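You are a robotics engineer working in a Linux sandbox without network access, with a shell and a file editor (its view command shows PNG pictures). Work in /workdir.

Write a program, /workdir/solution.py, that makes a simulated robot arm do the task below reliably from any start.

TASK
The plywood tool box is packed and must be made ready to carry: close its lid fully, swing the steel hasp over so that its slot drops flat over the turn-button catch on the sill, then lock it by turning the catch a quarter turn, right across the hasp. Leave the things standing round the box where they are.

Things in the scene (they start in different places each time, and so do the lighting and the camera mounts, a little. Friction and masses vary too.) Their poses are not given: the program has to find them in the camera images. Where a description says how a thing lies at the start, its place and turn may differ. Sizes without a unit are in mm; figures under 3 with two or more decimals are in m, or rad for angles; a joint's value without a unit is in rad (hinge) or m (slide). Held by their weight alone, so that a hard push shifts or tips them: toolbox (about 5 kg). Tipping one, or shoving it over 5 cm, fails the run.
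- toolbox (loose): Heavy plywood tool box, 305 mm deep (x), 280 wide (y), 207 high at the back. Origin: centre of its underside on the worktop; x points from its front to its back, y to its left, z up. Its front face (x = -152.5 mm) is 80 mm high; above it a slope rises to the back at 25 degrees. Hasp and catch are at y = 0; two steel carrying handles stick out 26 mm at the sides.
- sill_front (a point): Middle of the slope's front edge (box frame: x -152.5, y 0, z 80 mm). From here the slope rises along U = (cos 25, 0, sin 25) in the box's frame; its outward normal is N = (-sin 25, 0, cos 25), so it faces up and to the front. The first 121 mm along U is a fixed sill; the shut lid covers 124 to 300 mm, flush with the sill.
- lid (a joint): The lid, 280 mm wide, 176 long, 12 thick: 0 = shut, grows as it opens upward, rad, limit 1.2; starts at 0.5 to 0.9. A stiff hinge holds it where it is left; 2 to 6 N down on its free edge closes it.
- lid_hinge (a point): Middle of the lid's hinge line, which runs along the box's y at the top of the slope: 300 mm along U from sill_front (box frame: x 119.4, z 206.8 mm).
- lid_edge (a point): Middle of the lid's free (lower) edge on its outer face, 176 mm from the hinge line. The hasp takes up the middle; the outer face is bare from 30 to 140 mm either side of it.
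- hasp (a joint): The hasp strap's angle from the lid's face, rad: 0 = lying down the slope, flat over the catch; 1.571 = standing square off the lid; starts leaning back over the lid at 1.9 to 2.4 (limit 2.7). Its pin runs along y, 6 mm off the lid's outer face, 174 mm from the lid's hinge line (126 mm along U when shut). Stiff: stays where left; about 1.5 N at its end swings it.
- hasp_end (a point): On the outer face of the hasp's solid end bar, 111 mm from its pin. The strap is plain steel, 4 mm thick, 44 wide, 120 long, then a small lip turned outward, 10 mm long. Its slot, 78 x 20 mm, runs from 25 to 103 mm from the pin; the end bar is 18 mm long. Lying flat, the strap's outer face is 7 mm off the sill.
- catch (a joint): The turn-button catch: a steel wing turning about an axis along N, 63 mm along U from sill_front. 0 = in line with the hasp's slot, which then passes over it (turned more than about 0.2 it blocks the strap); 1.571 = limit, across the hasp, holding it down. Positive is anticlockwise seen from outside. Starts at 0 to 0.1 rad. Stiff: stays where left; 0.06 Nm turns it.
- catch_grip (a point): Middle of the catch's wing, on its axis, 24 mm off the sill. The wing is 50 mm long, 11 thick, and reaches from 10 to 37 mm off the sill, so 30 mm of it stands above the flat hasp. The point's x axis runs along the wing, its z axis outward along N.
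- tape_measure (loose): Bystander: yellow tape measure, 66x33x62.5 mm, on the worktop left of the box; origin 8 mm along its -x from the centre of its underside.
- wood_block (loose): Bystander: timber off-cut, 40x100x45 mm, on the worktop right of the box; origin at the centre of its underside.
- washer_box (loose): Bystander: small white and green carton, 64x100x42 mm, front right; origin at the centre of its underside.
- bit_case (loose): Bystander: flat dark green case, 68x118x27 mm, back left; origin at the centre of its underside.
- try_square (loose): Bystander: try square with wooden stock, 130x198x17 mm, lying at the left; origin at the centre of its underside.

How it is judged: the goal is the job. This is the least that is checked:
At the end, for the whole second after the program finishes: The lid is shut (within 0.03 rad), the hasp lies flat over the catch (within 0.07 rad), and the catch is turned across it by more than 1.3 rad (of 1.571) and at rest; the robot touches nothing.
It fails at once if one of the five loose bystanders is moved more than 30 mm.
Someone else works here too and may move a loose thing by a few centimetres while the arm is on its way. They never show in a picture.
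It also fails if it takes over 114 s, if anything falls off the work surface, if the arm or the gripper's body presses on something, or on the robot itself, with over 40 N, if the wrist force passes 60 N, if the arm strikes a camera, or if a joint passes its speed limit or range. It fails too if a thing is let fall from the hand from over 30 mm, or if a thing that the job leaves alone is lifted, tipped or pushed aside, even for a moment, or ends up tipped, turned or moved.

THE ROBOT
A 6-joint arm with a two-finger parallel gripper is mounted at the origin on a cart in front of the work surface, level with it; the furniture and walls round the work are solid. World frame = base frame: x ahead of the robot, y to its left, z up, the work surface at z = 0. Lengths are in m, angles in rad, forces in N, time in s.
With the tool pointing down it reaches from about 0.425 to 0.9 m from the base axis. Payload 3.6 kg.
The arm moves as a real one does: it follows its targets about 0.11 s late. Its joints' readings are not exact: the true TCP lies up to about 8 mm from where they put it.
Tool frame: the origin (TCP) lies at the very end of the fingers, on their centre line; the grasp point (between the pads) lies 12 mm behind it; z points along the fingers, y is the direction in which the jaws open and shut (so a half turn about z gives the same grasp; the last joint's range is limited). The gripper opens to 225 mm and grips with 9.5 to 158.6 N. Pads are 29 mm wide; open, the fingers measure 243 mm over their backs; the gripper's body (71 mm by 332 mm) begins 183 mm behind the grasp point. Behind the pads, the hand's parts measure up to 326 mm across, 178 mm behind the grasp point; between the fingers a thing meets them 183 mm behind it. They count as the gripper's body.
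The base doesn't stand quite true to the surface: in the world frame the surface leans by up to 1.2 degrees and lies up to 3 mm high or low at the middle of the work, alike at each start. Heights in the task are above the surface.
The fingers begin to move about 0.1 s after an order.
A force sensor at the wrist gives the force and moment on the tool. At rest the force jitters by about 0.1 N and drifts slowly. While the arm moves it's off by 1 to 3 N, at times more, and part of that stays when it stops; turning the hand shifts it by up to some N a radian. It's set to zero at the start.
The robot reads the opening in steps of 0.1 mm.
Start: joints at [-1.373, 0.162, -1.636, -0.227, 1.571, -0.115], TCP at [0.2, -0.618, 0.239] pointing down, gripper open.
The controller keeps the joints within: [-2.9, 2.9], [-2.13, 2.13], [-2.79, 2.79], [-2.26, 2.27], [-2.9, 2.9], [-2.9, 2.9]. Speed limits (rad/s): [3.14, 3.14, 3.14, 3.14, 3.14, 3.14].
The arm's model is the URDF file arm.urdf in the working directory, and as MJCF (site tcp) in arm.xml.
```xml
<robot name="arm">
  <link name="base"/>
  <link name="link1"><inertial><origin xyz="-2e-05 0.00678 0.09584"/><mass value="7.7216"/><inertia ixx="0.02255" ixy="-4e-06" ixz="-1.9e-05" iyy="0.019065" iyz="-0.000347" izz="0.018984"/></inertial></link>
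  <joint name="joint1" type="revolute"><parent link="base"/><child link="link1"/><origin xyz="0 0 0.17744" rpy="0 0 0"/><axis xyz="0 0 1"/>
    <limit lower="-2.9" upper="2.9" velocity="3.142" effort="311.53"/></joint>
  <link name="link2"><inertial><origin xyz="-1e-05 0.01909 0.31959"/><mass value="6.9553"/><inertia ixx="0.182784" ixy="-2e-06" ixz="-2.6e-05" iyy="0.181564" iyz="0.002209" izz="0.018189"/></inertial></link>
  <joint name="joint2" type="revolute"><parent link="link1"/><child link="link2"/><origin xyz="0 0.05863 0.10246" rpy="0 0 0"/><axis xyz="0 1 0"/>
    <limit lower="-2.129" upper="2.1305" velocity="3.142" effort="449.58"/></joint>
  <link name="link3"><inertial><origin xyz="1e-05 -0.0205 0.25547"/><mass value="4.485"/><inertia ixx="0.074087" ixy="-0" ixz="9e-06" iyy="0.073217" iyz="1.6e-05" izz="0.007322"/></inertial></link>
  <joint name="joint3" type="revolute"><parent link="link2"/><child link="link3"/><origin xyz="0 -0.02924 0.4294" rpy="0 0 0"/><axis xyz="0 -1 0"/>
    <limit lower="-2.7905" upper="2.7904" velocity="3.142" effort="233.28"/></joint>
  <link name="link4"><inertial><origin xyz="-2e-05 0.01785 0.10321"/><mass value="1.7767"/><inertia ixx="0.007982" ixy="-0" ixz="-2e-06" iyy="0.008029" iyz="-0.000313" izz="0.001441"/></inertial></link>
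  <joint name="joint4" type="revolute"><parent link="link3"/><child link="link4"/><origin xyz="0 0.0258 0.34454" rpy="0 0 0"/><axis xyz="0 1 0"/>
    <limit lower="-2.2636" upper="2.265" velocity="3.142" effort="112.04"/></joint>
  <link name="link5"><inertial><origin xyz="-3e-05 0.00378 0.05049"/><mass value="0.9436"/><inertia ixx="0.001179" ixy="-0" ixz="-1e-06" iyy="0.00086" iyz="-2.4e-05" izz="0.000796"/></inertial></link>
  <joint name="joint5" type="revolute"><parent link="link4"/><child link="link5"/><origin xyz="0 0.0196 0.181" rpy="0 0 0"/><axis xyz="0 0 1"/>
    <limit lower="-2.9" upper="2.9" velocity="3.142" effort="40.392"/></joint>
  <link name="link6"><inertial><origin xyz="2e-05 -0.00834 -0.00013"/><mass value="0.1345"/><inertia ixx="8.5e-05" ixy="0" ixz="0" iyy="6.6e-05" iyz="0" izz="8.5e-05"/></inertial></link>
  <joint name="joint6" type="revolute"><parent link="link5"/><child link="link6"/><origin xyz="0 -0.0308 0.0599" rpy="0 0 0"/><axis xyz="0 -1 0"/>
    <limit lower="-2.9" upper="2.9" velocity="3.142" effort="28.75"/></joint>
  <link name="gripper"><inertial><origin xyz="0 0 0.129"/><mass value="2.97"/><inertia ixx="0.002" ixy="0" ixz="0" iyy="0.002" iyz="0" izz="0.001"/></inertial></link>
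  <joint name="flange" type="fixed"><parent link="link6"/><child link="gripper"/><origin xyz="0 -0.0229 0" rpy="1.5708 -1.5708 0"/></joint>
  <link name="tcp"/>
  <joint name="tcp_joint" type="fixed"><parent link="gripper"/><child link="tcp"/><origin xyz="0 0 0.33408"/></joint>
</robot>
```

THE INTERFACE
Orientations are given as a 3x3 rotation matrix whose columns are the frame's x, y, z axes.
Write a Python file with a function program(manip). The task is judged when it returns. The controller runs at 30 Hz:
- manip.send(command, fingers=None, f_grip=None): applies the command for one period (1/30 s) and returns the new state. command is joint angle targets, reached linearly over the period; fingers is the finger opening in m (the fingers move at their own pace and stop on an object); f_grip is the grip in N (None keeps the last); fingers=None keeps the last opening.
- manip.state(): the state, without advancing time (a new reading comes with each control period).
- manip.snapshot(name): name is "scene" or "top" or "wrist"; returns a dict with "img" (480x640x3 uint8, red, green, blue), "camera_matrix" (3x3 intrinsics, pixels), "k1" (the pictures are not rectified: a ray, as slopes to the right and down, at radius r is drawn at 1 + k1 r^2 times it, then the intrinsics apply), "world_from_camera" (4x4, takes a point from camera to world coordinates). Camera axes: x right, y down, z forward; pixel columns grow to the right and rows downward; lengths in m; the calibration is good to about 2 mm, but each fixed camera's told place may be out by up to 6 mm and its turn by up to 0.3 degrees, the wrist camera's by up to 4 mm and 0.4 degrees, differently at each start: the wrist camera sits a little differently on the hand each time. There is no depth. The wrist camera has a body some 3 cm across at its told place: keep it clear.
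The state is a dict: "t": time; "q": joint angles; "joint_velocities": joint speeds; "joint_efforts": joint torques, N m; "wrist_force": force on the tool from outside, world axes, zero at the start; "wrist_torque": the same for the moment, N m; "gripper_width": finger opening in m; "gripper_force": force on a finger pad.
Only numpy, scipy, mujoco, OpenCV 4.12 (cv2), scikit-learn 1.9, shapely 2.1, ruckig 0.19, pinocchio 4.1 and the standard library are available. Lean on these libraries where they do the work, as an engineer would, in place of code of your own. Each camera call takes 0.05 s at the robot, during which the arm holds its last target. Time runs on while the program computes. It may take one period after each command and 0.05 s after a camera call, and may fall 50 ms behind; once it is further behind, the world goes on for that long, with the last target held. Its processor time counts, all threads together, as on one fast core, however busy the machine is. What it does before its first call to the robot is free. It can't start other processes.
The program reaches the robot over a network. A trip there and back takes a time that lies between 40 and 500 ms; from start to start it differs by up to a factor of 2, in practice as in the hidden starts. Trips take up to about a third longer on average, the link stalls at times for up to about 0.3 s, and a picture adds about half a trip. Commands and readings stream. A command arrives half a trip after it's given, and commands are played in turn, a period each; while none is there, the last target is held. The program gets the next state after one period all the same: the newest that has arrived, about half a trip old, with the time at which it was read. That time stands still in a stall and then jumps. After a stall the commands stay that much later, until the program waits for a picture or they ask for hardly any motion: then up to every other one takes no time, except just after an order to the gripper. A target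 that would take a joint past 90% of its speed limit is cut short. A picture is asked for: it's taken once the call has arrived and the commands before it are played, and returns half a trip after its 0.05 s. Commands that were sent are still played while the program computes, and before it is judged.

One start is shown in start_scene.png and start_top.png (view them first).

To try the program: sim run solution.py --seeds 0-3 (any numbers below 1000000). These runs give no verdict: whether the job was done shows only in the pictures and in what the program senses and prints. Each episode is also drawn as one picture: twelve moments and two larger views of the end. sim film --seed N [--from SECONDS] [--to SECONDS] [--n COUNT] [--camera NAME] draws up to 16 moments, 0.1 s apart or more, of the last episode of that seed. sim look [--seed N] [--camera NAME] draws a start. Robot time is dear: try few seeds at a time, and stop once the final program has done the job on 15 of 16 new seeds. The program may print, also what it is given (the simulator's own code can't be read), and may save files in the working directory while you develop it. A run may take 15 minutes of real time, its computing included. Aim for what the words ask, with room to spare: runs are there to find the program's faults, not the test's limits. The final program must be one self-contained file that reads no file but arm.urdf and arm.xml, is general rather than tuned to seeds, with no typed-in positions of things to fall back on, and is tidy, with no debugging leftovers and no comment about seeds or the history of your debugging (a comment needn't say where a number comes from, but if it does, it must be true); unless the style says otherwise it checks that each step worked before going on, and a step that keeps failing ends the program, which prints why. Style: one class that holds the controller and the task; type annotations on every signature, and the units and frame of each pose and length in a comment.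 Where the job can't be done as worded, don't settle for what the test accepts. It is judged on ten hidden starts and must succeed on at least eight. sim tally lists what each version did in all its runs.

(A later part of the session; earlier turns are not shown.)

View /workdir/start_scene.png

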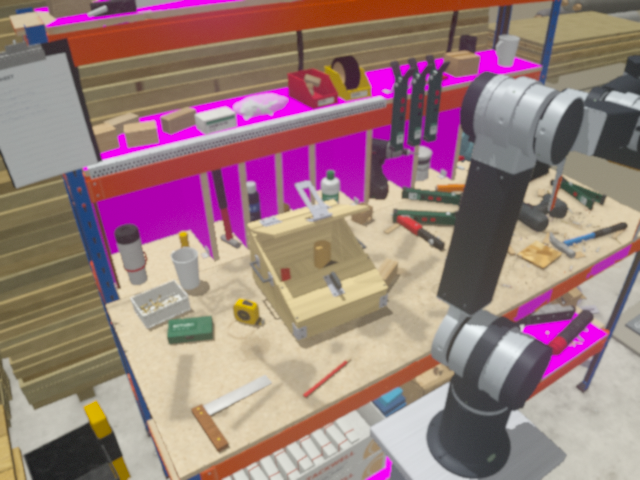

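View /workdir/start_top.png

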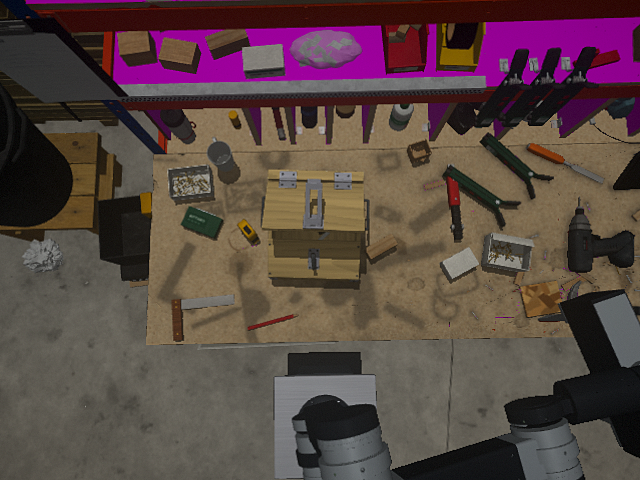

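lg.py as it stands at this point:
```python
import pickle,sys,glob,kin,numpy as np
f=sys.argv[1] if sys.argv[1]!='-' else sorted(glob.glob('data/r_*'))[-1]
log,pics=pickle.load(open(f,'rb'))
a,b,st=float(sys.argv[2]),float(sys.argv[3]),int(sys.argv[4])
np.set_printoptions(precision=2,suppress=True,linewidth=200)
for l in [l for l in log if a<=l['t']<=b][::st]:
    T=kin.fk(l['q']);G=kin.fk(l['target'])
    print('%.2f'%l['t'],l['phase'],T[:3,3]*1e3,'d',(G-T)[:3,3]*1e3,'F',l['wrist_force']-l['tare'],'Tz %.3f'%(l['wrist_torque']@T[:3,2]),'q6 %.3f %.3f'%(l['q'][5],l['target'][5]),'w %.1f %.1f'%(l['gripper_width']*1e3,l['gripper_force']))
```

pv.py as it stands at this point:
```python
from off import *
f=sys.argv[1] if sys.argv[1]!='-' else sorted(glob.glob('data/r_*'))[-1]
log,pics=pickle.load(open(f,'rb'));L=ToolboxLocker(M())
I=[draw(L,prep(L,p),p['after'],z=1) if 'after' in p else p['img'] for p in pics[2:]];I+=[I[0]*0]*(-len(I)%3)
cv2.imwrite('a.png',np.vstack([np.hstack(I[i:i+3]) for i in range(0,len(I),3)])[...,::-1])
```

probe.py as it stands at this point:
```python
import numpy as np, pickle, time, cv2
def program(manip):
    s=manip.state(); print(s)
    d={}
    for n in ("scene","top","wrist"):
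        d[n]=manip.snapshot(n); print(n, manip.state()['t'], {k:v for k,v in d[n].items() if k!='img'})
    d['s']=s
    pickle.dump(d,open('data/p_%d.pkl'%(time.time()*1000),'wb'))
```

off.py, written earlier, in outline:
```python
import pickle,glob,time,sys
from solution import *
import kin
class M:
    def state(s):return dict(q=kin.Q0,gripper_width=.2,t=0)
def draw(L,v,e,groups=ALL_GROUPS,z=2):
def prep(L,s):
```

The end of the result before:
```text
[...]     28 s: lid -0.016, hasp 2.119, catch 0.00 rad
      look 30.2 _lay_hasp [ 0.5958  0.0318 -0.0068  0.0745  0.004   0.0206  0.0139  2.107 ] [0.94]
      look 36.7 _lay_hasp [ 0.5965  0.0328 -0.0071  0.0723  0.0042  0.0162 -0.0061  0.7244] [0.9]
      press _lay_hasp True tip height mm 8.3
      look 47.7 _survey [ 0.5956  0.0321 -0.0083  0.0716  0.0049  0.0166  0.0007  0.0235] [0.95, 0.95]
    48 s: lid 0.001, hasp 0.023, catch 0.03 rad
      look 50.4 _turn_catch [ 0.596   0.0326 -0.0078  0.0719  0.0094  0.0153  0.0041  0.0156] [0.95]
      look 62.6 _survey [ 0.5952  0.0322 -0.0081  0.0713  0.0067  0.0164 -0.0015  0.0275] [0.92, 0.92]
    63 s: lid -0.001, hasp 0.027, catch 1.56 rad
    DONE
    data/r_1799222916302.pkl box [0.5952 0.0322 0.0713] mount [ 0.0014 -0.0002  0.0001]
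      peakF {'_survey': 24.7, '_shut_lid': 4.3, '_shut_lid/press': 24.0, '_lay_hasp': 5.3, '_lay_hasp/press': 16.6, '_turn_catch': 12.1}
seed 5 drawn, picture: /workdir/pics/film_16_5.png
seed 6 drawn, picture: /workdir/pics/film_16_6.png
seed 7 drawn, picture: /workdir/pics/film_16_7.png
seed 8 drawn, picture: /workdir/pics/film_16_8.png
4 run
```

```bash
cd /workdir; python lg.py data/r_1799222912554.pkl 47.3 53.8 6;echo;  python lg.py data/r_1799222912654.pkl 48.8 55 8; echo; python lg.py data/r_1799222912654.pkl 30 41.5 8; python pv.py data/r_1799222912654.pkl
```

View /workdir/a.png

View /workdir/pics/film_16_6.png

```text
47.33 _turn_catch [483.31  55.48 117.41] d [-0.04  0.29 -0.06] F [-0.26  0.27  0.28] Tz -0.166 q6 0.085 0.085 w 42.7 0.0
47.51 _turn_catch [483.31  55.49 117.42] d [-0.04  0.29 -0.06] F [-0.16 -0.04  0.06] Tz -0.155 q6 0.085 0.085 w 19.8 0.0
47.72 _turn_catch [483.32  55.48 117.42] d [-0.04  0.3  -0.07] F [-0.09  0.05  0.17] Tz -0.147 q6 0.085 0.007 w 17.1 0.0
47.91 _turn_catch [483.32  55.48 117.42] d [-0.04  0.29 -0.07] F [-0.03  0.13  0.43] Tz -0.136 q6 0.082 -0.110 w 17.1 0.0
48.12 _turn_catch [483.32  55.47 117.42] d [-0.04  0.3  -0.07] F [ 0.09  0.01 -0.24] Tz -0.175 q6 -0.015 -0.226 w 17.1 0.0
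48.32 _turn_catch [483.32  55.49 117.42] d [-0.05  0.29 -0.07] F [ 0.06 -0.84  0.78] Tz -0.168 q6 -0.131 -0.343 w 17.1 0.2
48.52 _turn_catch [483.33  55.47 117.43] d [-0.06  0.3  -0.08] F [-0.71 -1.02  1.13] Tz -0.112 q6 -0.247 -0.460 w 17.1 1.9
48.71 _turn_catch [483.33  55.44 117.44] d [-0.05  0.34 -0.08] F [-0.28 -3.24  2.49] Tz -0.111 q6 -0.359 -0.577 w 17.1 2.4
48.92 _turn_catch [483.35  55.39 117.45] d [-0.07  0.38 -0.1 ] F [-1.72 -6.15  3.21] Tz -0.105 q6 -0.486 -0.694 w 17.1 2.7
49.12 _turn_catch [483.36  55.38 117.47] d [-0.08  0.4  -0.12] F [-0.12 -5.29  5.29] Tz -0.084 q6 -0.594 -0.810 w 17.1 2.8
49.33 _turn_catch [483.35  55.37 117.47] d [-0.08  0.41 -0.11] F [ 0.  -6.4  5.1] Tz -0.091 q6 -0.715 -0.927 w 17.1 2.7
49.50 _turn_catch [483.35  55.37 117.46] d [-0.08  0.4  -0.11] F [ 0.7  -6.91  4.54] Tz -0.088 q6 -0.817 -1.044 w 17.1 2.6
49.73 _turn_catch [483.34  55.37 117.45] d [-0.07  0.41 -0.09] F [ 0.67 -6.88  3.06] Tz -0.111 q6 -0.948 -1.161 w 17.1 2.3
49.92 _turn_catch [483.33  55.37 117.44] d [-0.05  0.4  -0.08] F [ 2.49 -7.73  1.28] Tz -0.077 q6 -1.060 -1.278 w 17.1 2.2
50.12 _turn_catch [483.34  55.37 117.45] d [-0.07  0.4  -0.09] F [ 3.09 -6.66  0.46] Tz -0.080 q6 -1.177 -1.360 w 17.1 2.1
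50.32 _turn_catch [483.34  55.37 117.45] d [-0.07  0.41 -0.1 ] F [ 4.72 -6.72 -0.51] Tz -0.071 q6 -1.294 -1.387 w 17.1 2.1
50.52 _turn_catch [483.33  55.39 117.44] d [-0.06  0.39 -0.09] F [ 5.12 -6.6  -1.04] Tz -0.075 q6 -1.364 -1.414 w 17.1 2.0
50.71 _turn_catch [483.34  55.39 117.45] d [-0.07  0.38 -0.1 ] F [ 5.5  -6.38 -0.49] Tz -0.083 q6 -1.392 -1.441 w 17.1 2.1
50.91 _turn_catch [483.34  55.38 117.44] d [-0.07  0.39 -0.09] F [ 5.84 -6.85 -0.75] Tz -0.068 q6 -1.419 -1.468 w 17.1 2.0
51.12 _turn_catch [483.35  55.4  117.45] d [-0.08  0.38 -0.1 ] F [ 5.76 -6.51 -0.04] Tz -0.084 q6 -1.448 -1.495 w 17.1 2.0
51.32 _turn_catch [483.35  55.4  117.45] d [-0.07  0.38 -0.1 ] F [ 5.92 -6.07 -0.69] Tz -0.088 q6 -1.474 -1.522 w 17.1 2.0
51.51 _turn_catch [483.35  55.4  117.45] d [-0.08  0.37 -0.1 ] F [ 6.22 -6.02 -1.  ] Tz -0.074 q6 -1.500 -1.549 w 17.1 2.0
51.72 _turn_catch [483.52  55.24 117.6 ] d [-0.25  0.53 -0.25] F [ 7.1  -6.33 -1.29] Tz -0.080 q6 -1.528 -1.576 w 17.1 2.3
51.91 _turn_catch [483.63  55.09 117.69] d [-0.36  0.68 -0.33] F [ 9.48 -7.7  -2.87] Tz -0.008 q6 -1.554 -1.603 w 17.1 3.2
52.12 _turn_catch [483.75  55.02 117.8 ] d [-0.48  0.75 -0.45] F [11.43 -9.17 -3.36] Tz 0.068 q6 -1.582 -1.630 w 17.2 5.3
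52.32 _turn_catch [483.77  55.01 117.82] d [-0.09  0.13 -0.08] F [12.6  -9.43 -4.43] Tz 0.284 q6 -1.608 -1.595 w 17.3 10.2
52.52 _turn_catch [483.78  55.04 117.82] d [-0.01 -0.03 -0.01] F [11.77 -8.63 -2.24] Tz 0.272 q6 -1.627 -1.587 w 17.6 10.5
52.69 _turn_catch [483.87  54.97 117.89] d [-0.11  0.04 -0.08] F [ 8.41 -3.33 -3.65] Tz 0.079 q6 -1.602 -1.587 w 17.3 7.0
52.92 _turn_catch [483.84  54.99 117.86] d [-0.08  0.02 -0.05] F [ 1.96 -2.61  0.7 ] Tz -0.172 q6 -1.592 -1.587 w 38.0 0.0
53.12 _turn_catch [483.85  54.99 117.87] d [-0.08  0.02 -0.06] F [ 1.95 -2.85  0.64] Tz -0.178 q6 -1.589 -1.587 w 39.9 0.0
53.32 _survey [483.84  55.   117.86] d [-0.76  0.11  3.36] F [ 1.93 -2.6   0.56] Tz -0.177 q6 -1.588 -1.587 w 40.0 0.0
53.51 _survey [483.84  54.99 117.86] d [-5.74  0.84 28.49] F [ 1.91 -2.74  0.54] Tz -0.177 q6 -1.588 -1.586 w 40.0 0.0
53.69 _survey [479.22  55.1  117.8 ] d [-9.05  1.88 68.58] F [ 1.68 -1.48 -3.58] Tz -0.178 q6 -1.587 -1.583 w 40.0 0.0

48.81 _turn_catch [517.55   3.04 115.79] d [-0.13 -0.47 -0.1 ] F [-0.19  0.38  0.18] Tz 0.074 q6 -0.266 -0.265 w 48.2 0.0
49.09 _turn_catch [517.51   2.87 115.77] d [-0.09 -0.29 -0.08] F [-0.09  0.27 -0.02] Tz 0.083 q6 -0.265 -0.265 w 17.8 0.0
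49.36 _turn_catch [517.47   2.62 115.76] d [-0.05 -0.05 -0.07] F [-0.19  0.27  0.14] Tz 0.074 q6 -0.265 -0.418 w 17.1 0.0
49.62 _turn_catch [517.47   2.61 115.76] d [-0.05 -0.04 -0.06] F [-0.39 -0.7   0.22] Tz 0.078 q6 -0.369 -0.570 w 17.1 0.0
49.88 _turn_catch [517.41   2.26 115.74] d [ 0.01  0.31 -0.05] F [-0.6  -1.42 -0.53] Tz 0.164 q6 -0.513 -0.723 w 17.1 1.7
50.15 _turn_catch [517.4    2.16 115.75] d [ 0.02  0.41 -0.06] F [-1.27 -3.89  1.4 ] Tz 0.196 q6 -0.664 -0.875 w 17.1 2.3
50.40 _turn_catch [517.4    2.04 115.76] d [ 0.02  0.54 -0.07] F [-0.86 -3.86  2.49] Tz 0.208 q6 -0.807 -1.028 w 17.1 2.5
50.68 _turn_catch [517.47   1.87 115.85] d [-0.06  0.71 -0.16] F [-0.57 -5.67  2.17] Tz 0.210 q6 -0.969 -1.181 w 17.1 2.5
50.95 _turn_catch [517.49   1.83 115.87] d [-0.07  0.74 -0.18] F [-0.32 -7.35  2.44] Tz 0.250 q6 -1.117 -1.333 w 17.1 2.4
51.22 _turn_catch [517.47   1.73 115.86] d [-0.05  0.85 -0.17] F [ 2.25 -7.23  0.37] Tz 0.289 q6 -1.269 -1.486 w 17.1 2.4
51.48 _turn_catch [517.47   1.72 115.86] d [-0.05  0.85 -0.17] F [ 3.08 -7.59 -0.58] Tz 0.288 q6 -1.422 -1.638 w 17.1 2.2
51.76 _turn_catch [517.45   1.6  115.86] d [-0.03  0.97 -0.16] F [ 6.   -8.41 -0.57] Tz 0.301 q6 -1.579 -1.699 w 17.1 2.3
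52.02 _turn_catch [517.45   1.62 115.86] d [-0.04  0.96 -0.17] F [ 4.69 -7.29 -1.09] Tz 0.292 q6 -1.677 -1.735 w 17.1 2.1
52.28 _turn_catch [517.45   1.62 115.86] d [-0.04  0.96 -0.17] F [ 5.9  -7.29 -1.03] Tz 0.282 q6 -1.713 -1.771 w 17.1 2.1
52.53 _turn_catch [517.46   1.62 115.87] d [-0.04  0.95 -0.17] F [ 5.56 -7.96 -1.5 ] Tz 0.311 q6 -1.747 -1.807 w 17.1 2.1
52.81 _turn_catch [517.46   1.63 115.86] d [-0.04  0.94 -0.17] F [ 5.93 -7.12 -0.56] Tz 0.287 q6 -1.784 -1.843 w 17.1 2.1
53.08 _turn_catch [517.46   1.63 115.87] d [-0.05  0.94 -0.18] F [ 6.31 -7.23 -0.6 ] Tz 0.291 q6 -1.821 -1.878 w 17.1 2.1
53.36 _turn_catch [517.47   1.61 115.88] d [-0.05  0.96 -0.18] F [ 7.67 -8.18 -0.85] Tz 0.319 q6 -1.858 -1.914 w 17.1 2.7
53.61 _turn_catch [517.71   1.57 116.12] d [-0.29  1.   -0.43] F [ 8.68 -7.84 -0.49] Tz 0.328 q6 -1.892 -1.950 w 17.1 3.2
53.89 _turn_catch [517.8    1.55 116.21] d [-0.06  0.01 -0.07] F [ 9.88 -8.13 -1.18] Tz 0.477 q6 -1.930 -1.896 w 17.2 7.6
54.15 _turn_catch [517.78   1.58 116.19] d [-0.04 -0.02 -0.05] F [ 7.38 -7.43 -0.39] Tz 0.381 q6 -1.921 -1.896 w 17.2 4.7
54.42 _turn_catch [517.74   1.62 116.15] d [-0.   -0.06 -0.01] F [ 1.06 -4.74  0.46] Tz 0.208 q6 -1.897 -1.896 w 35.8 0.0
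54.69 _survey [517.73   1.61 116.13] d [-3.19 -0.13 13.26] F [ 1.03 -5.    0.29] Tz 0.211 q6 -1.897 -1.898 w 40.0 0.0
54.96 _survey [513.47   2.39 116.66] d [-10.59  -1.16  60.92] F [ 0.55 -5.42 -3.86] Tz 0.220 q6 -1.897 -1.904 w 40.0 0.0

30.00 _lay_hasp [636.83   2.6  231.45] d [-26.06  -0.39   3.88] F [ 0.79 -0.29  0.22] Tz 0.077 q6 -0.160 -0.168 w 26.0 0.0
30.27 _lay_hasp [617.95   1.58 234.39] d [-28.77  -0.07   4.52] F [2.06 1.02 0.48] Tz 0.089 q6 -0.165 -0.174 w 26.0 0.3
30.53 _lay_hasp [596.9    1.45 237.72] d [-30.39  -0.65   1.78] F [ 0.77 -1.28 -0.23] Tz 0.071 q6 -0.172 -0.182 w 26.0 0.3
30.80 _lay_hasp [574.61   0.95 240.89] d [-29.79  -0.71  -9.82] F [ 0.72  0.18 -0.49] Tz 0.088 q6 -0.179 -0.190 w 26.0 0.3
31.07 _lay_hasp [550.09   0.73 232.62] d [-24.13  -0.88 -13.92] F [-2.2  -0.73 -1.12] Tz 0.083 q6 -0.187 -0.197 w 26.0 0.2
31.33 _lay_hasp [536.93   0.24 226.35] d [-25.81  -0.6  -22.4 ] F [0.23 0.79 0.17] Tz 0.099 q6 -0.193 -0.203 w 26.0 0.3
31.60 _lay_hasp [519.92  -0.21 213.3 ] d [-19.32  -0.19 -24.5 ] F [-0.49 -0.47 -0.76] Tz 0.097 q6 -0.199 -0.207 w 26.0 0.2
31.86 _lay_hasp [507.12  -0.39 198.74] d [-13.1    0.03 -23.63] F [ 0.65 -0.06  0.87] Tz 0.085 q6 -0.204 -0.210 w 26.0 0.2
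32.14 _lay_hasp [497.58  -0.4  183.08] d [ -7.25   0.14 -18.68] F [0.91 0.45 0.16] Tz 0.092 q6 -0.208 -0.211 w 26.0 0.2
32.39 _lay_hasp [493.01  -0.43 173.4 ] d [ -4.31   0.25 -15.79] F [ 0.47 -0.2   0.56] Tz 0.082 q6 -0.210 -0.211 w 26.0 0.2
32.67 _lay_hasp [489.75  -0.3  162.33] d [-1.59  0.15 -7.02] F [0.45 0.18 0.  ] Tz 0.079 q6 -0.211 -0.212 w 26.0 0.2
32.94 _lay_hasp [488.4   -0.19 156.38] d [-0.23  0.04 -1.08] F [ 0.22  0.21 -0.09] Tz 0.071 q6 -0.211 -0.212 w 26.0 0.1
33.64 _lay_hasp [488.2   -0.17 155.33] d [0.   0.03 0.04] F [ 0.06 -0.    0.34] Tz 0.074 q6 -0.212 -0.211 w 26.0 0.1
33.92 _lay_hasp [488.2   -0.16 155.33] d [0.76 0.25 1.67] F [ 0.06 -0.05  0.38] Tz 0.076 q6 -0.212 -0.210 w 26.0 0.1
34.19 _lay_hasp [488.19  -0.16 155.32] d [2.48 0.75 5.38] F [0.01 0.04 0.38] Tz 0.090 q6 -0.212 -0.208 w 26.0 0.1
34.46 _lay_hasp [488.56  -0.22 156.78] d [3.73 1.42 6.83] F [0.32 0.08 0.22] Tz 0.074 q6 -0.212 -0.206 w 26.0 0.0
34.71 _lay_hasp [491.58   0.39 161.78] d [-1.3   0.87 -5.78] F [0.38 0.34 0.74] Tz 0.082 q6 -0.209 -0.206 w 26.0 0.0
34.99 _lay_hasp [493.3    0.93 162.26] d [ -4.55   0.44 -15.1 ] F [0.47 0.5  0.29] Tz 0.082 q6 -0.207 -0.207 w 26.0 0.0
35.26 _lay_hasp [490.07   1.53 151.71] d [ -2.16  -0.02 -13.96] F [ 0.14 -0.04  0.16] Tz 0.086 q6 -0.207 -0.207 w 26.0 0.2
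35.52 _lay_hasp [488.33   1.85 140.82] d [ -0.44  -0.16 -12.37] F [ 0.89  0.   -0.13] Tz 0.089 q6 -0.207 -0.206 w 26.0 0.2
35.79 _lay_hasp [487.94   1.92 131.11] d [  0.66  -0.06 -11.13] F [ 0.13  0.33 -0.26] Tz 0.075 q6 -0.207 -0.205 w 26.0 0.2
36.06 _lay_hasp [488.42   1.91 122.32] d [ 1.2   0.11 -9.38] F [-0.61  0.67  0.45] Tz 0.067 q6 -0.205 -0.205 w 26.0 0.1
36.32 _lay_hasp [489.34   2.16 115.07] d [ 1.33 -0.01 -7.29] F [-0.31 -0.01  0.18] Tz 0.081 q6 -0.205 -0.204 w 26.0 0.2
36.59 _lay_hasp [490.39   2.16 109.12] d [ 0.94  0.06 -4.31] F [-0.04 -0.08  0.12] Tz 0.071 q6 -0.204 -0.204 w 26.0 0.2
36.85 _lay_hasp/press [491.16   2.2  105.56] d [ 0.33  0.04 -1.45] F [ 0.4  -0.28  0.58] Tz 0.086 q6 -0.204 -0.203 w 26.0 0.2
37.12 _lay_hasp/press [491.48   2.23 104.19] d [ 0.24  0.02 -0.59] F [ 0.16 -0.24  0.58] Tz 0.073 q6 -0.203 -0.203 w 26.0 0.2
37.36 _lay_hasp/press [491.6    2.25 103.91] d [ 0.32  0.02 -0.73] F [ 0.29 -0.14  0.52] Tz 0.073 q6 -0.203 -0.203 w 26.0 0.2
37.66 _lay_hasp/press [491.87   2.28 103.25] d [ 0.37  0.02 -0.76] F [-0.03 -0.17  0.52] Tz 0.076 q6 -0.203 -0.203 w 26.0 0.2
37.92 _lay_hasp/press [492.12   2.32 102.66] d [ 0.36 -0.   -0.72] F [-0.16 -0.19  0.23] Tz 0.064 q6 -0.203 -0.203 w 26.0 0.2
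38.19 _lay_hasp/press [492.36   2.34 102.11] d [ 0.36 -0.01 -0.73] F [-0.34 -0.19  0.35] Tz 0.061 q6 -0.203 -0.203 w 26.0 0.2
38.45 _lay_hasp/press [492.63   2.37 101.51] d [ 0.36 -0.02 -0.72] F [-0.31 -0.31  0.33] Tz 0.077 q6 -0.203 -0.203 w 26.0 0.2
38.73 _lay_hasp/press [492.88   2.27 100.96] d [ 0.37  0.1  -0.73] F [-0.28  0.15  0.58] Tz 0.042 q6 -0.203 -0.202 w 26.0 0.2
38.98 _lay_hasp/press [493.12   2.28 100.41] d [ 0.39  0.1  -0.74] F [-0.38  0.19  0.26] Tz 0.066 q6 -0.203 -0.202 w 26.0 0.2
39.25 _lay_hasp/press [493.41   2.3   99.79] d [ 0.35  0.1  -0.69] F [-0.48  0.35  0.47] Tz 0.061 q6 -0.202 -0.202 w 26.0 0.2
39.52 _lay_hasp/press [493.66   2.33  99.28] d [ 0.36  0.09 -0.74] F [-0.56  0.11  0.45] Tz 0.073 q6 -0.202 -0.202 w 26.0 0.2
39.79 _lay_hasp/press [493.94   2.35  98.68] d [ 0.36  0.09 -0.74] F [-0.72  0.13  0.31] Tz 0.063 q6 -0.202 -0.202 w 26.0 0.2
40.06 _lay_hasp/press [494.23   2.37  98.21] d [ 0.28  0.09 -0.75] F [-4.76 -0.27  5.13] Tz -0.010 q6 -0.202 -0.202 w 26.0 3.3
40.32 _lay_hasp/press [494.52   2.39  97.81] d [-1.41 -0.03  2.75] F [-11.75  -0.22  12.61] Tz -0.073 q6 -0.202 -0.203 w 26.0 8.0
40.57 _survey [494.51   2.39  97.83] d [-1.61 -0.04  3.18] F [-9.57 -0.51 11.29] Tz -0.061 q6 -0.202 -0.203 w 26.0 7.1
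40.85 _survey [491.55   2.92  98.  ] d [ 1.35 -0.58  3.02] F [ 0.25  0.29 -0.24] Tz 0.069 q6 -0.202 -0.203 w 26.0 0.0
41.12 _survey [491.18   2.98  99.13] d [ 1.72 -0.64  1.88] F [ 0.06 -0.04 -0.33] Tz 0.088 q6 -0.202 -0.203 w 26.0 0.0
41.39 _survey [492.1    2.83 100.3 ] d [ 0.8  -0.48  0.72] F [ 0.27 -0.08  0.08] Tz 0.081 q6 -0.202 -0.203 w 26.0 0.0
```

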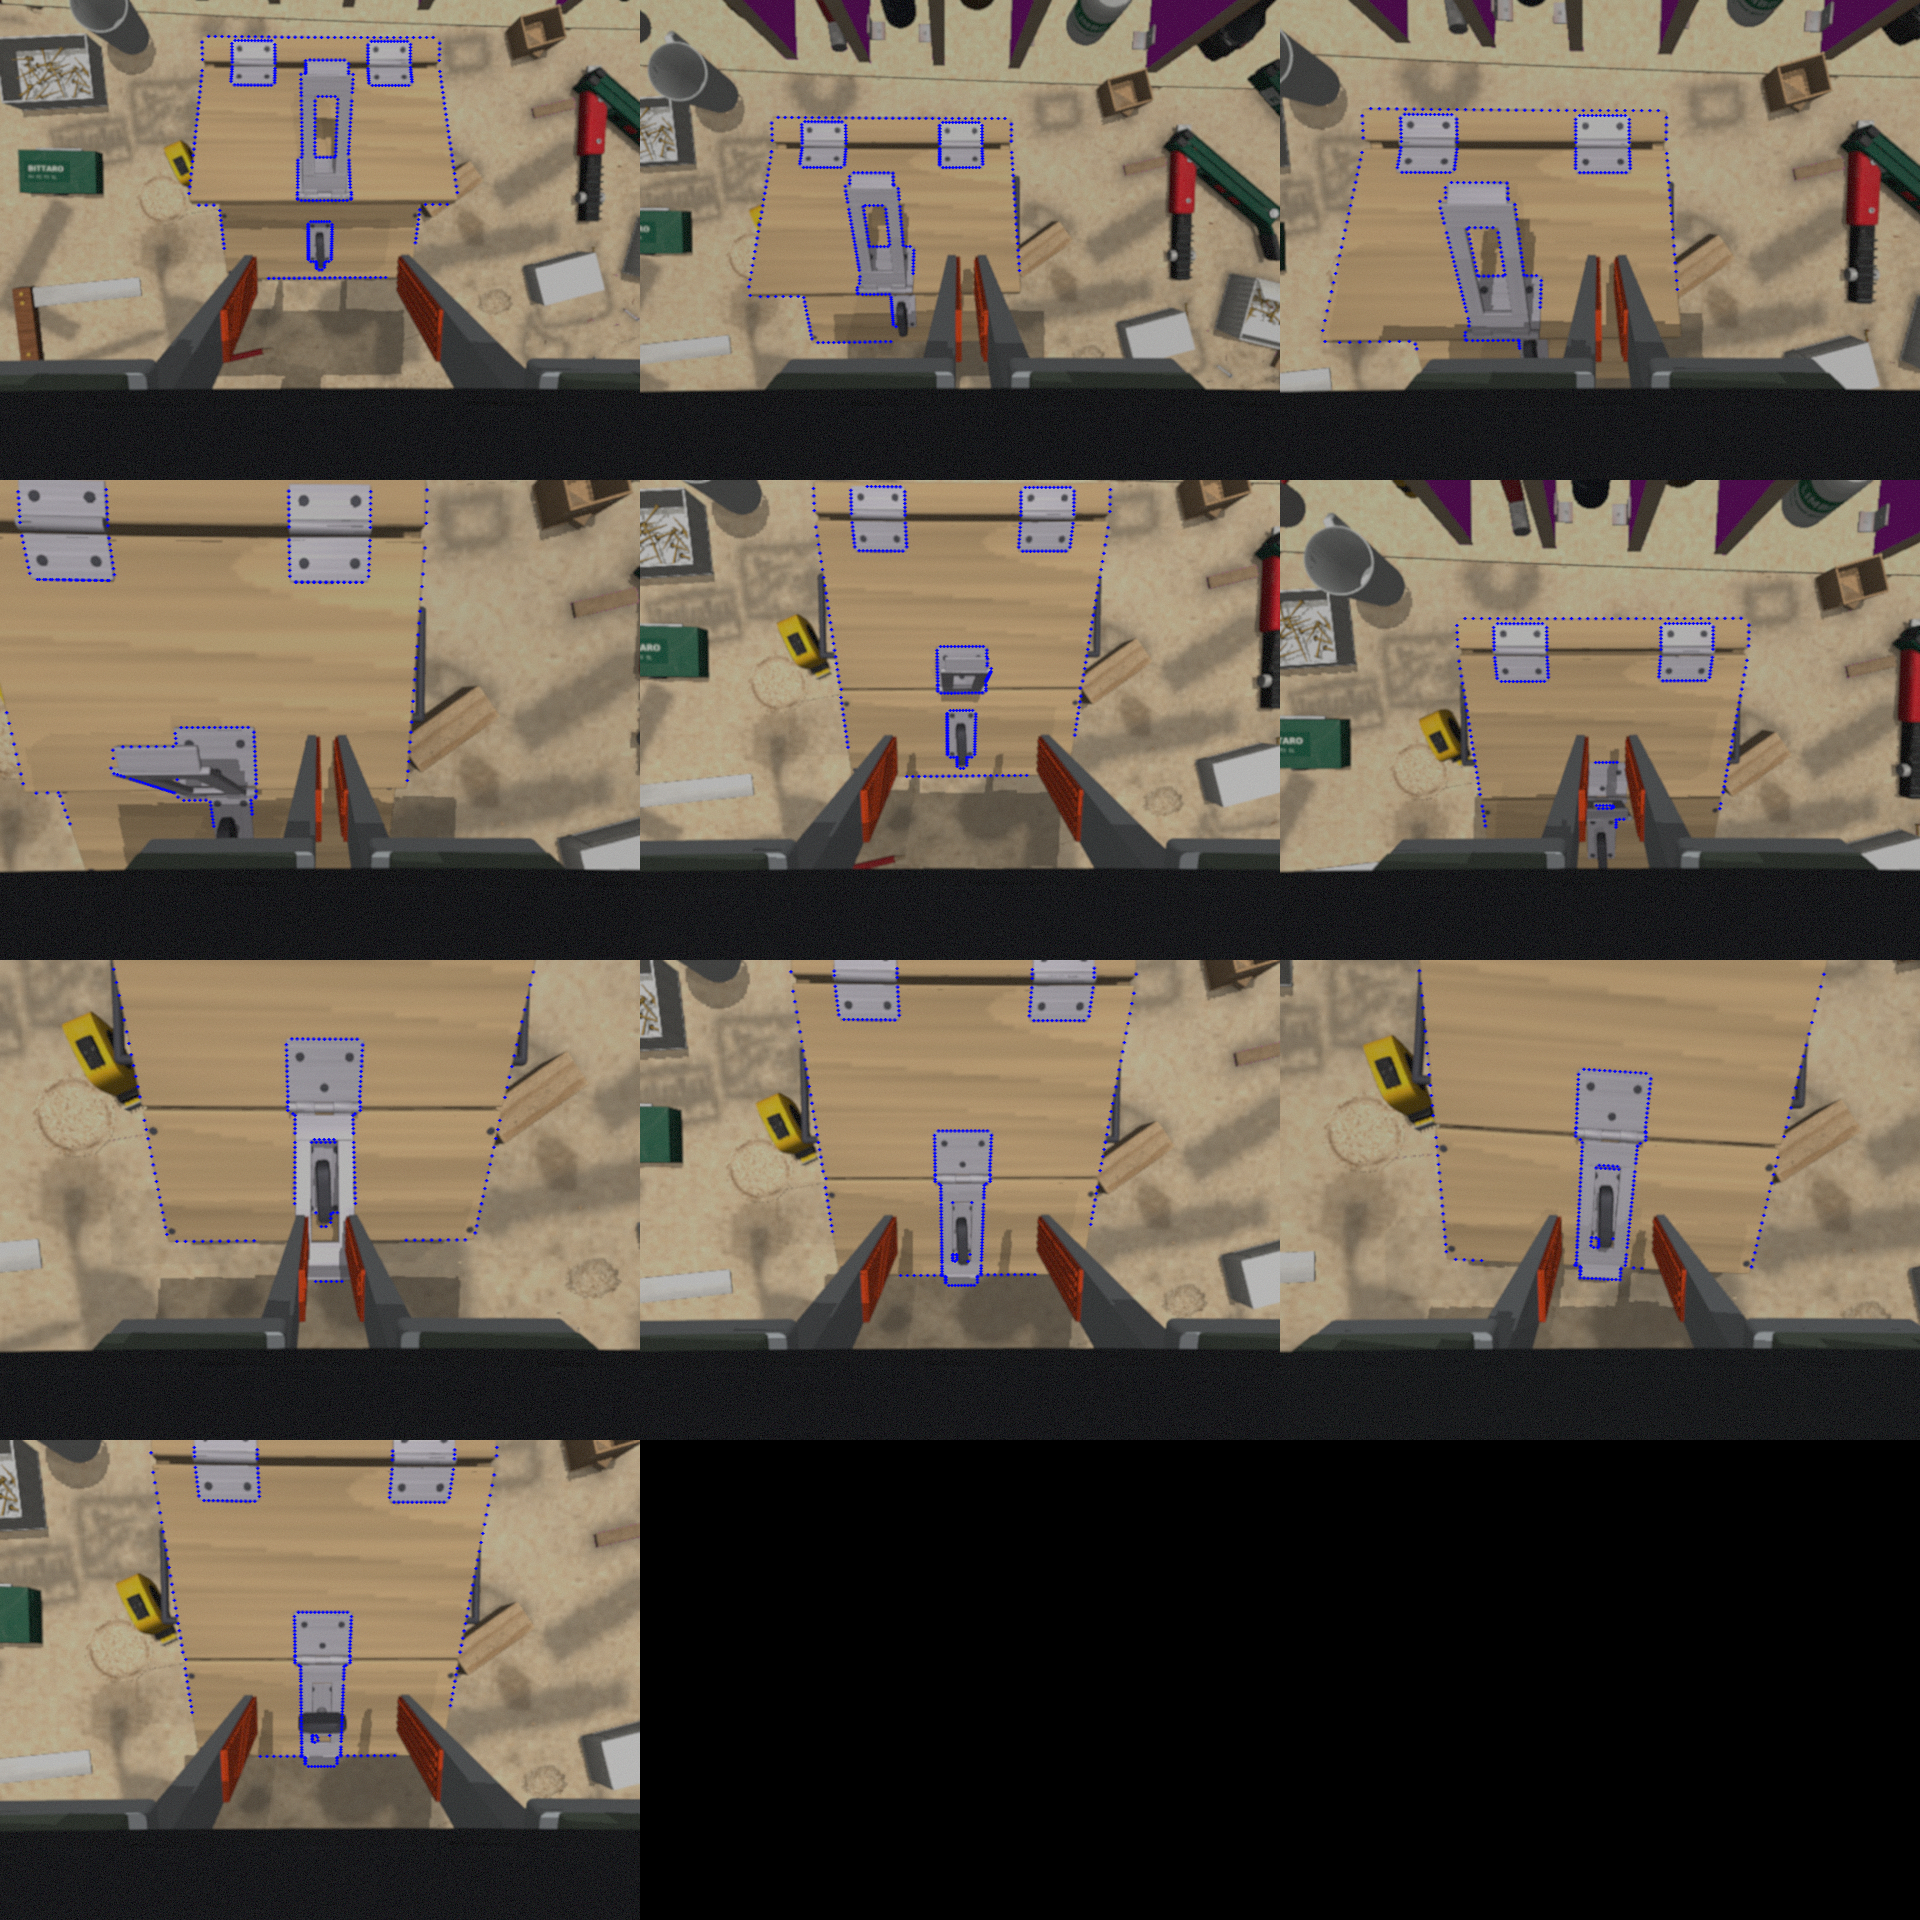

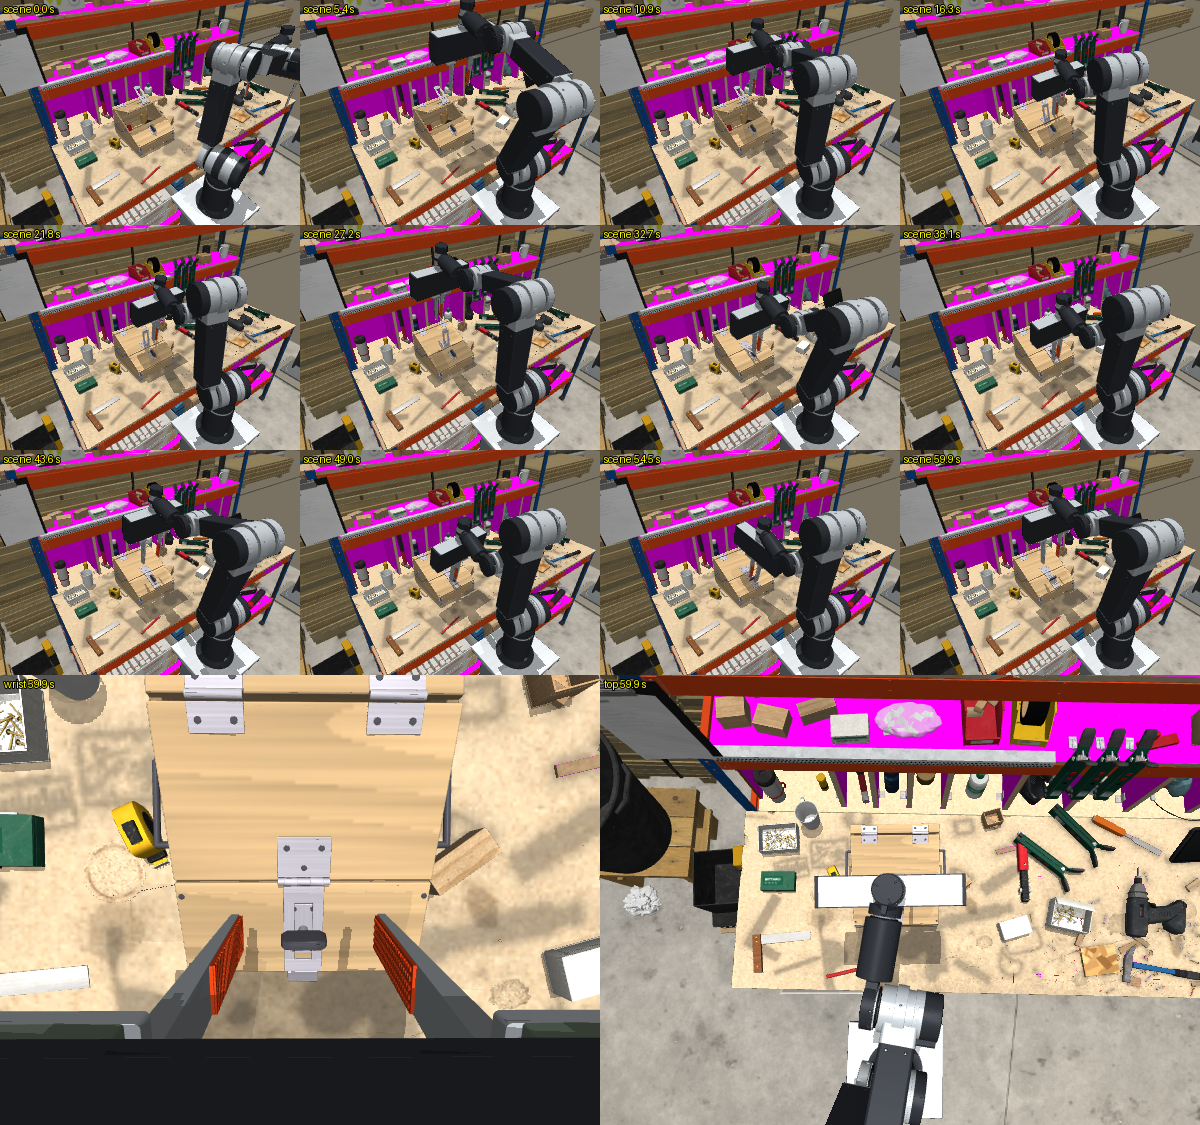

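```bash
cd /workdir; cat > probe.py <<'E'
import pickle, time
def program(manip):
    d={n:manip.snapshot(n) for n in ("top","wrist")};d['s']=manip.state()
    pickle.dump(d,open('data/q_%d.pkl'%(time.time()*1e6),'wb'))
E
sim run probe.py --seeds 100-123 | tail -1
cat > lv.py <<'E'
from off import *
L=ToolboxLocker(M());ims=[]
def levels(v,e):
    grid=np.mgrid[2:640:2,2:480:2].reshape(2,-1).T;m=L.material[L._cast(v,e,grid,ALL_GROUPS)[0]]
    c=sample(v['yellow'],grid);return np.array([np.median(c[m==k]) for k in (STEEL,BENCH,WOOD)])
for f in sorted(glob.glob('data/q_*.pkl')):
    d=pickle.load(open(f,'rb'));T=kin.fk(d['s']['q'])
    v=L._prepare(d['wrist'],True,T,d['s']['gripper_width']);e,qm=L._fit(v,np.zeros(15),MOUNT_SPREAD,'red',PAD_GROUPS)
    v=L._prepare(d['top'],False,T,.2);e[[X,LID,HASP]]=.66,.7,2.15
    e,q=acquire(L,v,e,.24,.84);l=levels(v,e)
    print(e[[0,1,3,6,7]],'%.2f %.2f'%(qm,q),e[9:12]*1e3,l,'w-b %.2f w-s %.2f'%(l[2]-l[1],l[2]-l[0]))
    ims.append(d['top']['img'][120:340,180:480])
cv2.imwrite('a.png',np.vstack([np.hstack(ims[i:i+6]) for i in range(0,24,6)])[...,::-1])
E
OMP_NUM_THREADS=1 python lv.py
```

View /workdir/a.png

```text
24 run
[ 0.5837 -0.0161 -0.1027  0.7905  2.1058] 1.00 0.99 [ 0.6668  2.8572 -3.4539] [-0.0176  0.3097  0.4616] w-b 0.15 w-s 0.48
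[ 0.6471 -0.0398  0.0488  0.6382  2.3302] 1.00 0.98 [-0.2435 -1.0835  0.1058] [0.0123 0.3325 0.5207] w-b 0.19 w-s 0.51
[ 0.6162 -0.0764  0.1591  0.8569  1.9365] 1.00 0.98 [-1.1798 -0.6625 -1.2104] [0.0186 0.3206 0.5371] w-b 0.22 w-s 0.52
[ 0.6043 -0.03   -0.2891  0.911   2.1418] 1.00 0.98 [ 0.5809 -1.3732 -0.8983] [0.0859 0.3782 0.5408] w-b 0.16 w-s 0.45
[ 0.6198  0.0128 -0.2848  0.6528  2.3069] 1.00 0.98 [ 1.1039 -1.1179 -0.3314] [-0.0128  0.3203  0.5352] w-b 0.21 w-s 0.55
[ 0.6125  0.0593 -0.0034  0.6718  2.0111] 1.00 0.97 [-2.8129  1.3235  0.2521] [0.0242 0.3318 0.5136] w-b 0.18 w-s 0.49
[ 0.629  -0.0489 -0.0009  0.9012  2.6822] 1.00 0.93 [0.1428 0.6833 0.7818] [-0.0304  0.3297  0.5009] w-b 0.17 w-s 0.53
[ 0.6287 -0.0096  0.2553  0.7121  1.9375] 1.00 0.98 [-0.6143  1.0495 -1.89  ] [-0.0346  0.3307  0.5726] w-b 0.24 w-s 0.61
[ 0.6039  0.0415 -0.1169  0.7591  1.9941] 1.00 0.98 [-2.9783  1.5558  0.2327] [-0.059   0.3212  0.5351] w-b 0.21 w-s 0.59
[ 0.6159 -0.0642 -0.0201  0.6357  2.2735] 1.00 0.96 [ 0.1204 -1.6703  0.6835] [0.028  0.3679 0.5516] w-b 0.18 w-s 0.52
[ 0.6413 -0.0075 -0.1867  0.6135  1.9488] 1.00 0.98 [ 0.6632 -1.04   -3.2282] [-0.0142  0.3357  0.5329] w-b 0.20 w-s 0.55
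[ 0.5894 -0.0441  0.0751  0.8199  1.9371] 0.99 0.98 [-0.4986 -0.261  -0.9677] [0.0407 0.3967 0.6186] w-b 0.22 w-s 0.58
[ 0.61    0.108  -0.1102  0.5028  2.2155] 1.00 0.98 [-1.9548  1.0325  0.3537] [0.0217 0.3485 0.5292] w-b 0.18 w-s 0.51
[ 0.6327 -0.127   0.0521  0.768   2.1722] 1.00 0.97 [ 0.2474  0.2337 -2.8473] [0.0267 0.3378 0.5438] w-b 0.21 w-s 0.52
[ 0.5898 -0.0347  0.1409  0.7059  2.32  ] 1.00 0.99 [-0.3626  3.7387  0.7163] [-0.0278  0.3155  0.5063] w-b 0.19 w-s 0.53
[ 0.6333 -0.0482  0.0582  0.5118  1.9733] 1.00 0.98 [ 0.3733  3.1001 -3.6911] [-0.0513  0.3149  0.4911] w-b 0.18 w-s 0.54
[0.6246 0.0345 0.1713 0.7362 2.1429] 1.00 0.96 [ 1.9532  3.8891 -0.097 ] [0.0491 0.3588 0.5421] w-b 0.18 w-s 0.49
[ 0.5966 -0.0388 -0.1447  0.7391  2.0264] 1.00 0.98 [ 0.0915  2.7351 -3.4265] [-0.0034  0.3299  0.5555] w-b 0.23 w-s 0.56
[ 0.6295  0.0498 -0.1727  0.8128  1.935 ] 1.00 0.98 [-0.498  -3.0874  0.0518] [-0.0762  0.302   0.463 ] w-b 0.16 w-s 0.54
[ 0.6207  0.0993 -0.1026  0.7096  1.9549] 1.00 0.96 [ 1.3951  1.3006 -1.6011] [-0.0302  0.3328  0.5232] w-b 0.19 w-s 0.55
[ 0.6285 -0.1233 -0.0046  0.7495  2.1607] 1.00 0.97 [ 1.8836  1.6235 -1.1847] [-0.0165  0.3152  0.5195] w-b 0.20 w-s 0.54
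[ 0.6236 -0.0524 -0.0514  0.7728  2.1668] 1.00 0.95 [-1.9639  2.4358  1.3729] [0.014  0.3123 0.4573] w-b 0.15 w-s 0.44
[ 0.6367 -0.0923 -0.2445  0.8727  2.0628] 1.00 0.97 [-0.2574  0.1899 -2.9202] [0.0625 0.3526 0.492 ] w-b 0.14 w-s 0.43
[ 0.6027 -0.0747 -0.235   0.5994  2.2766] 1.00 0.95 [ 0.4399 -0.3133  0.4909] [0.0461 0.3577 0.5185] w-b 0.16 w-s 0.47
```

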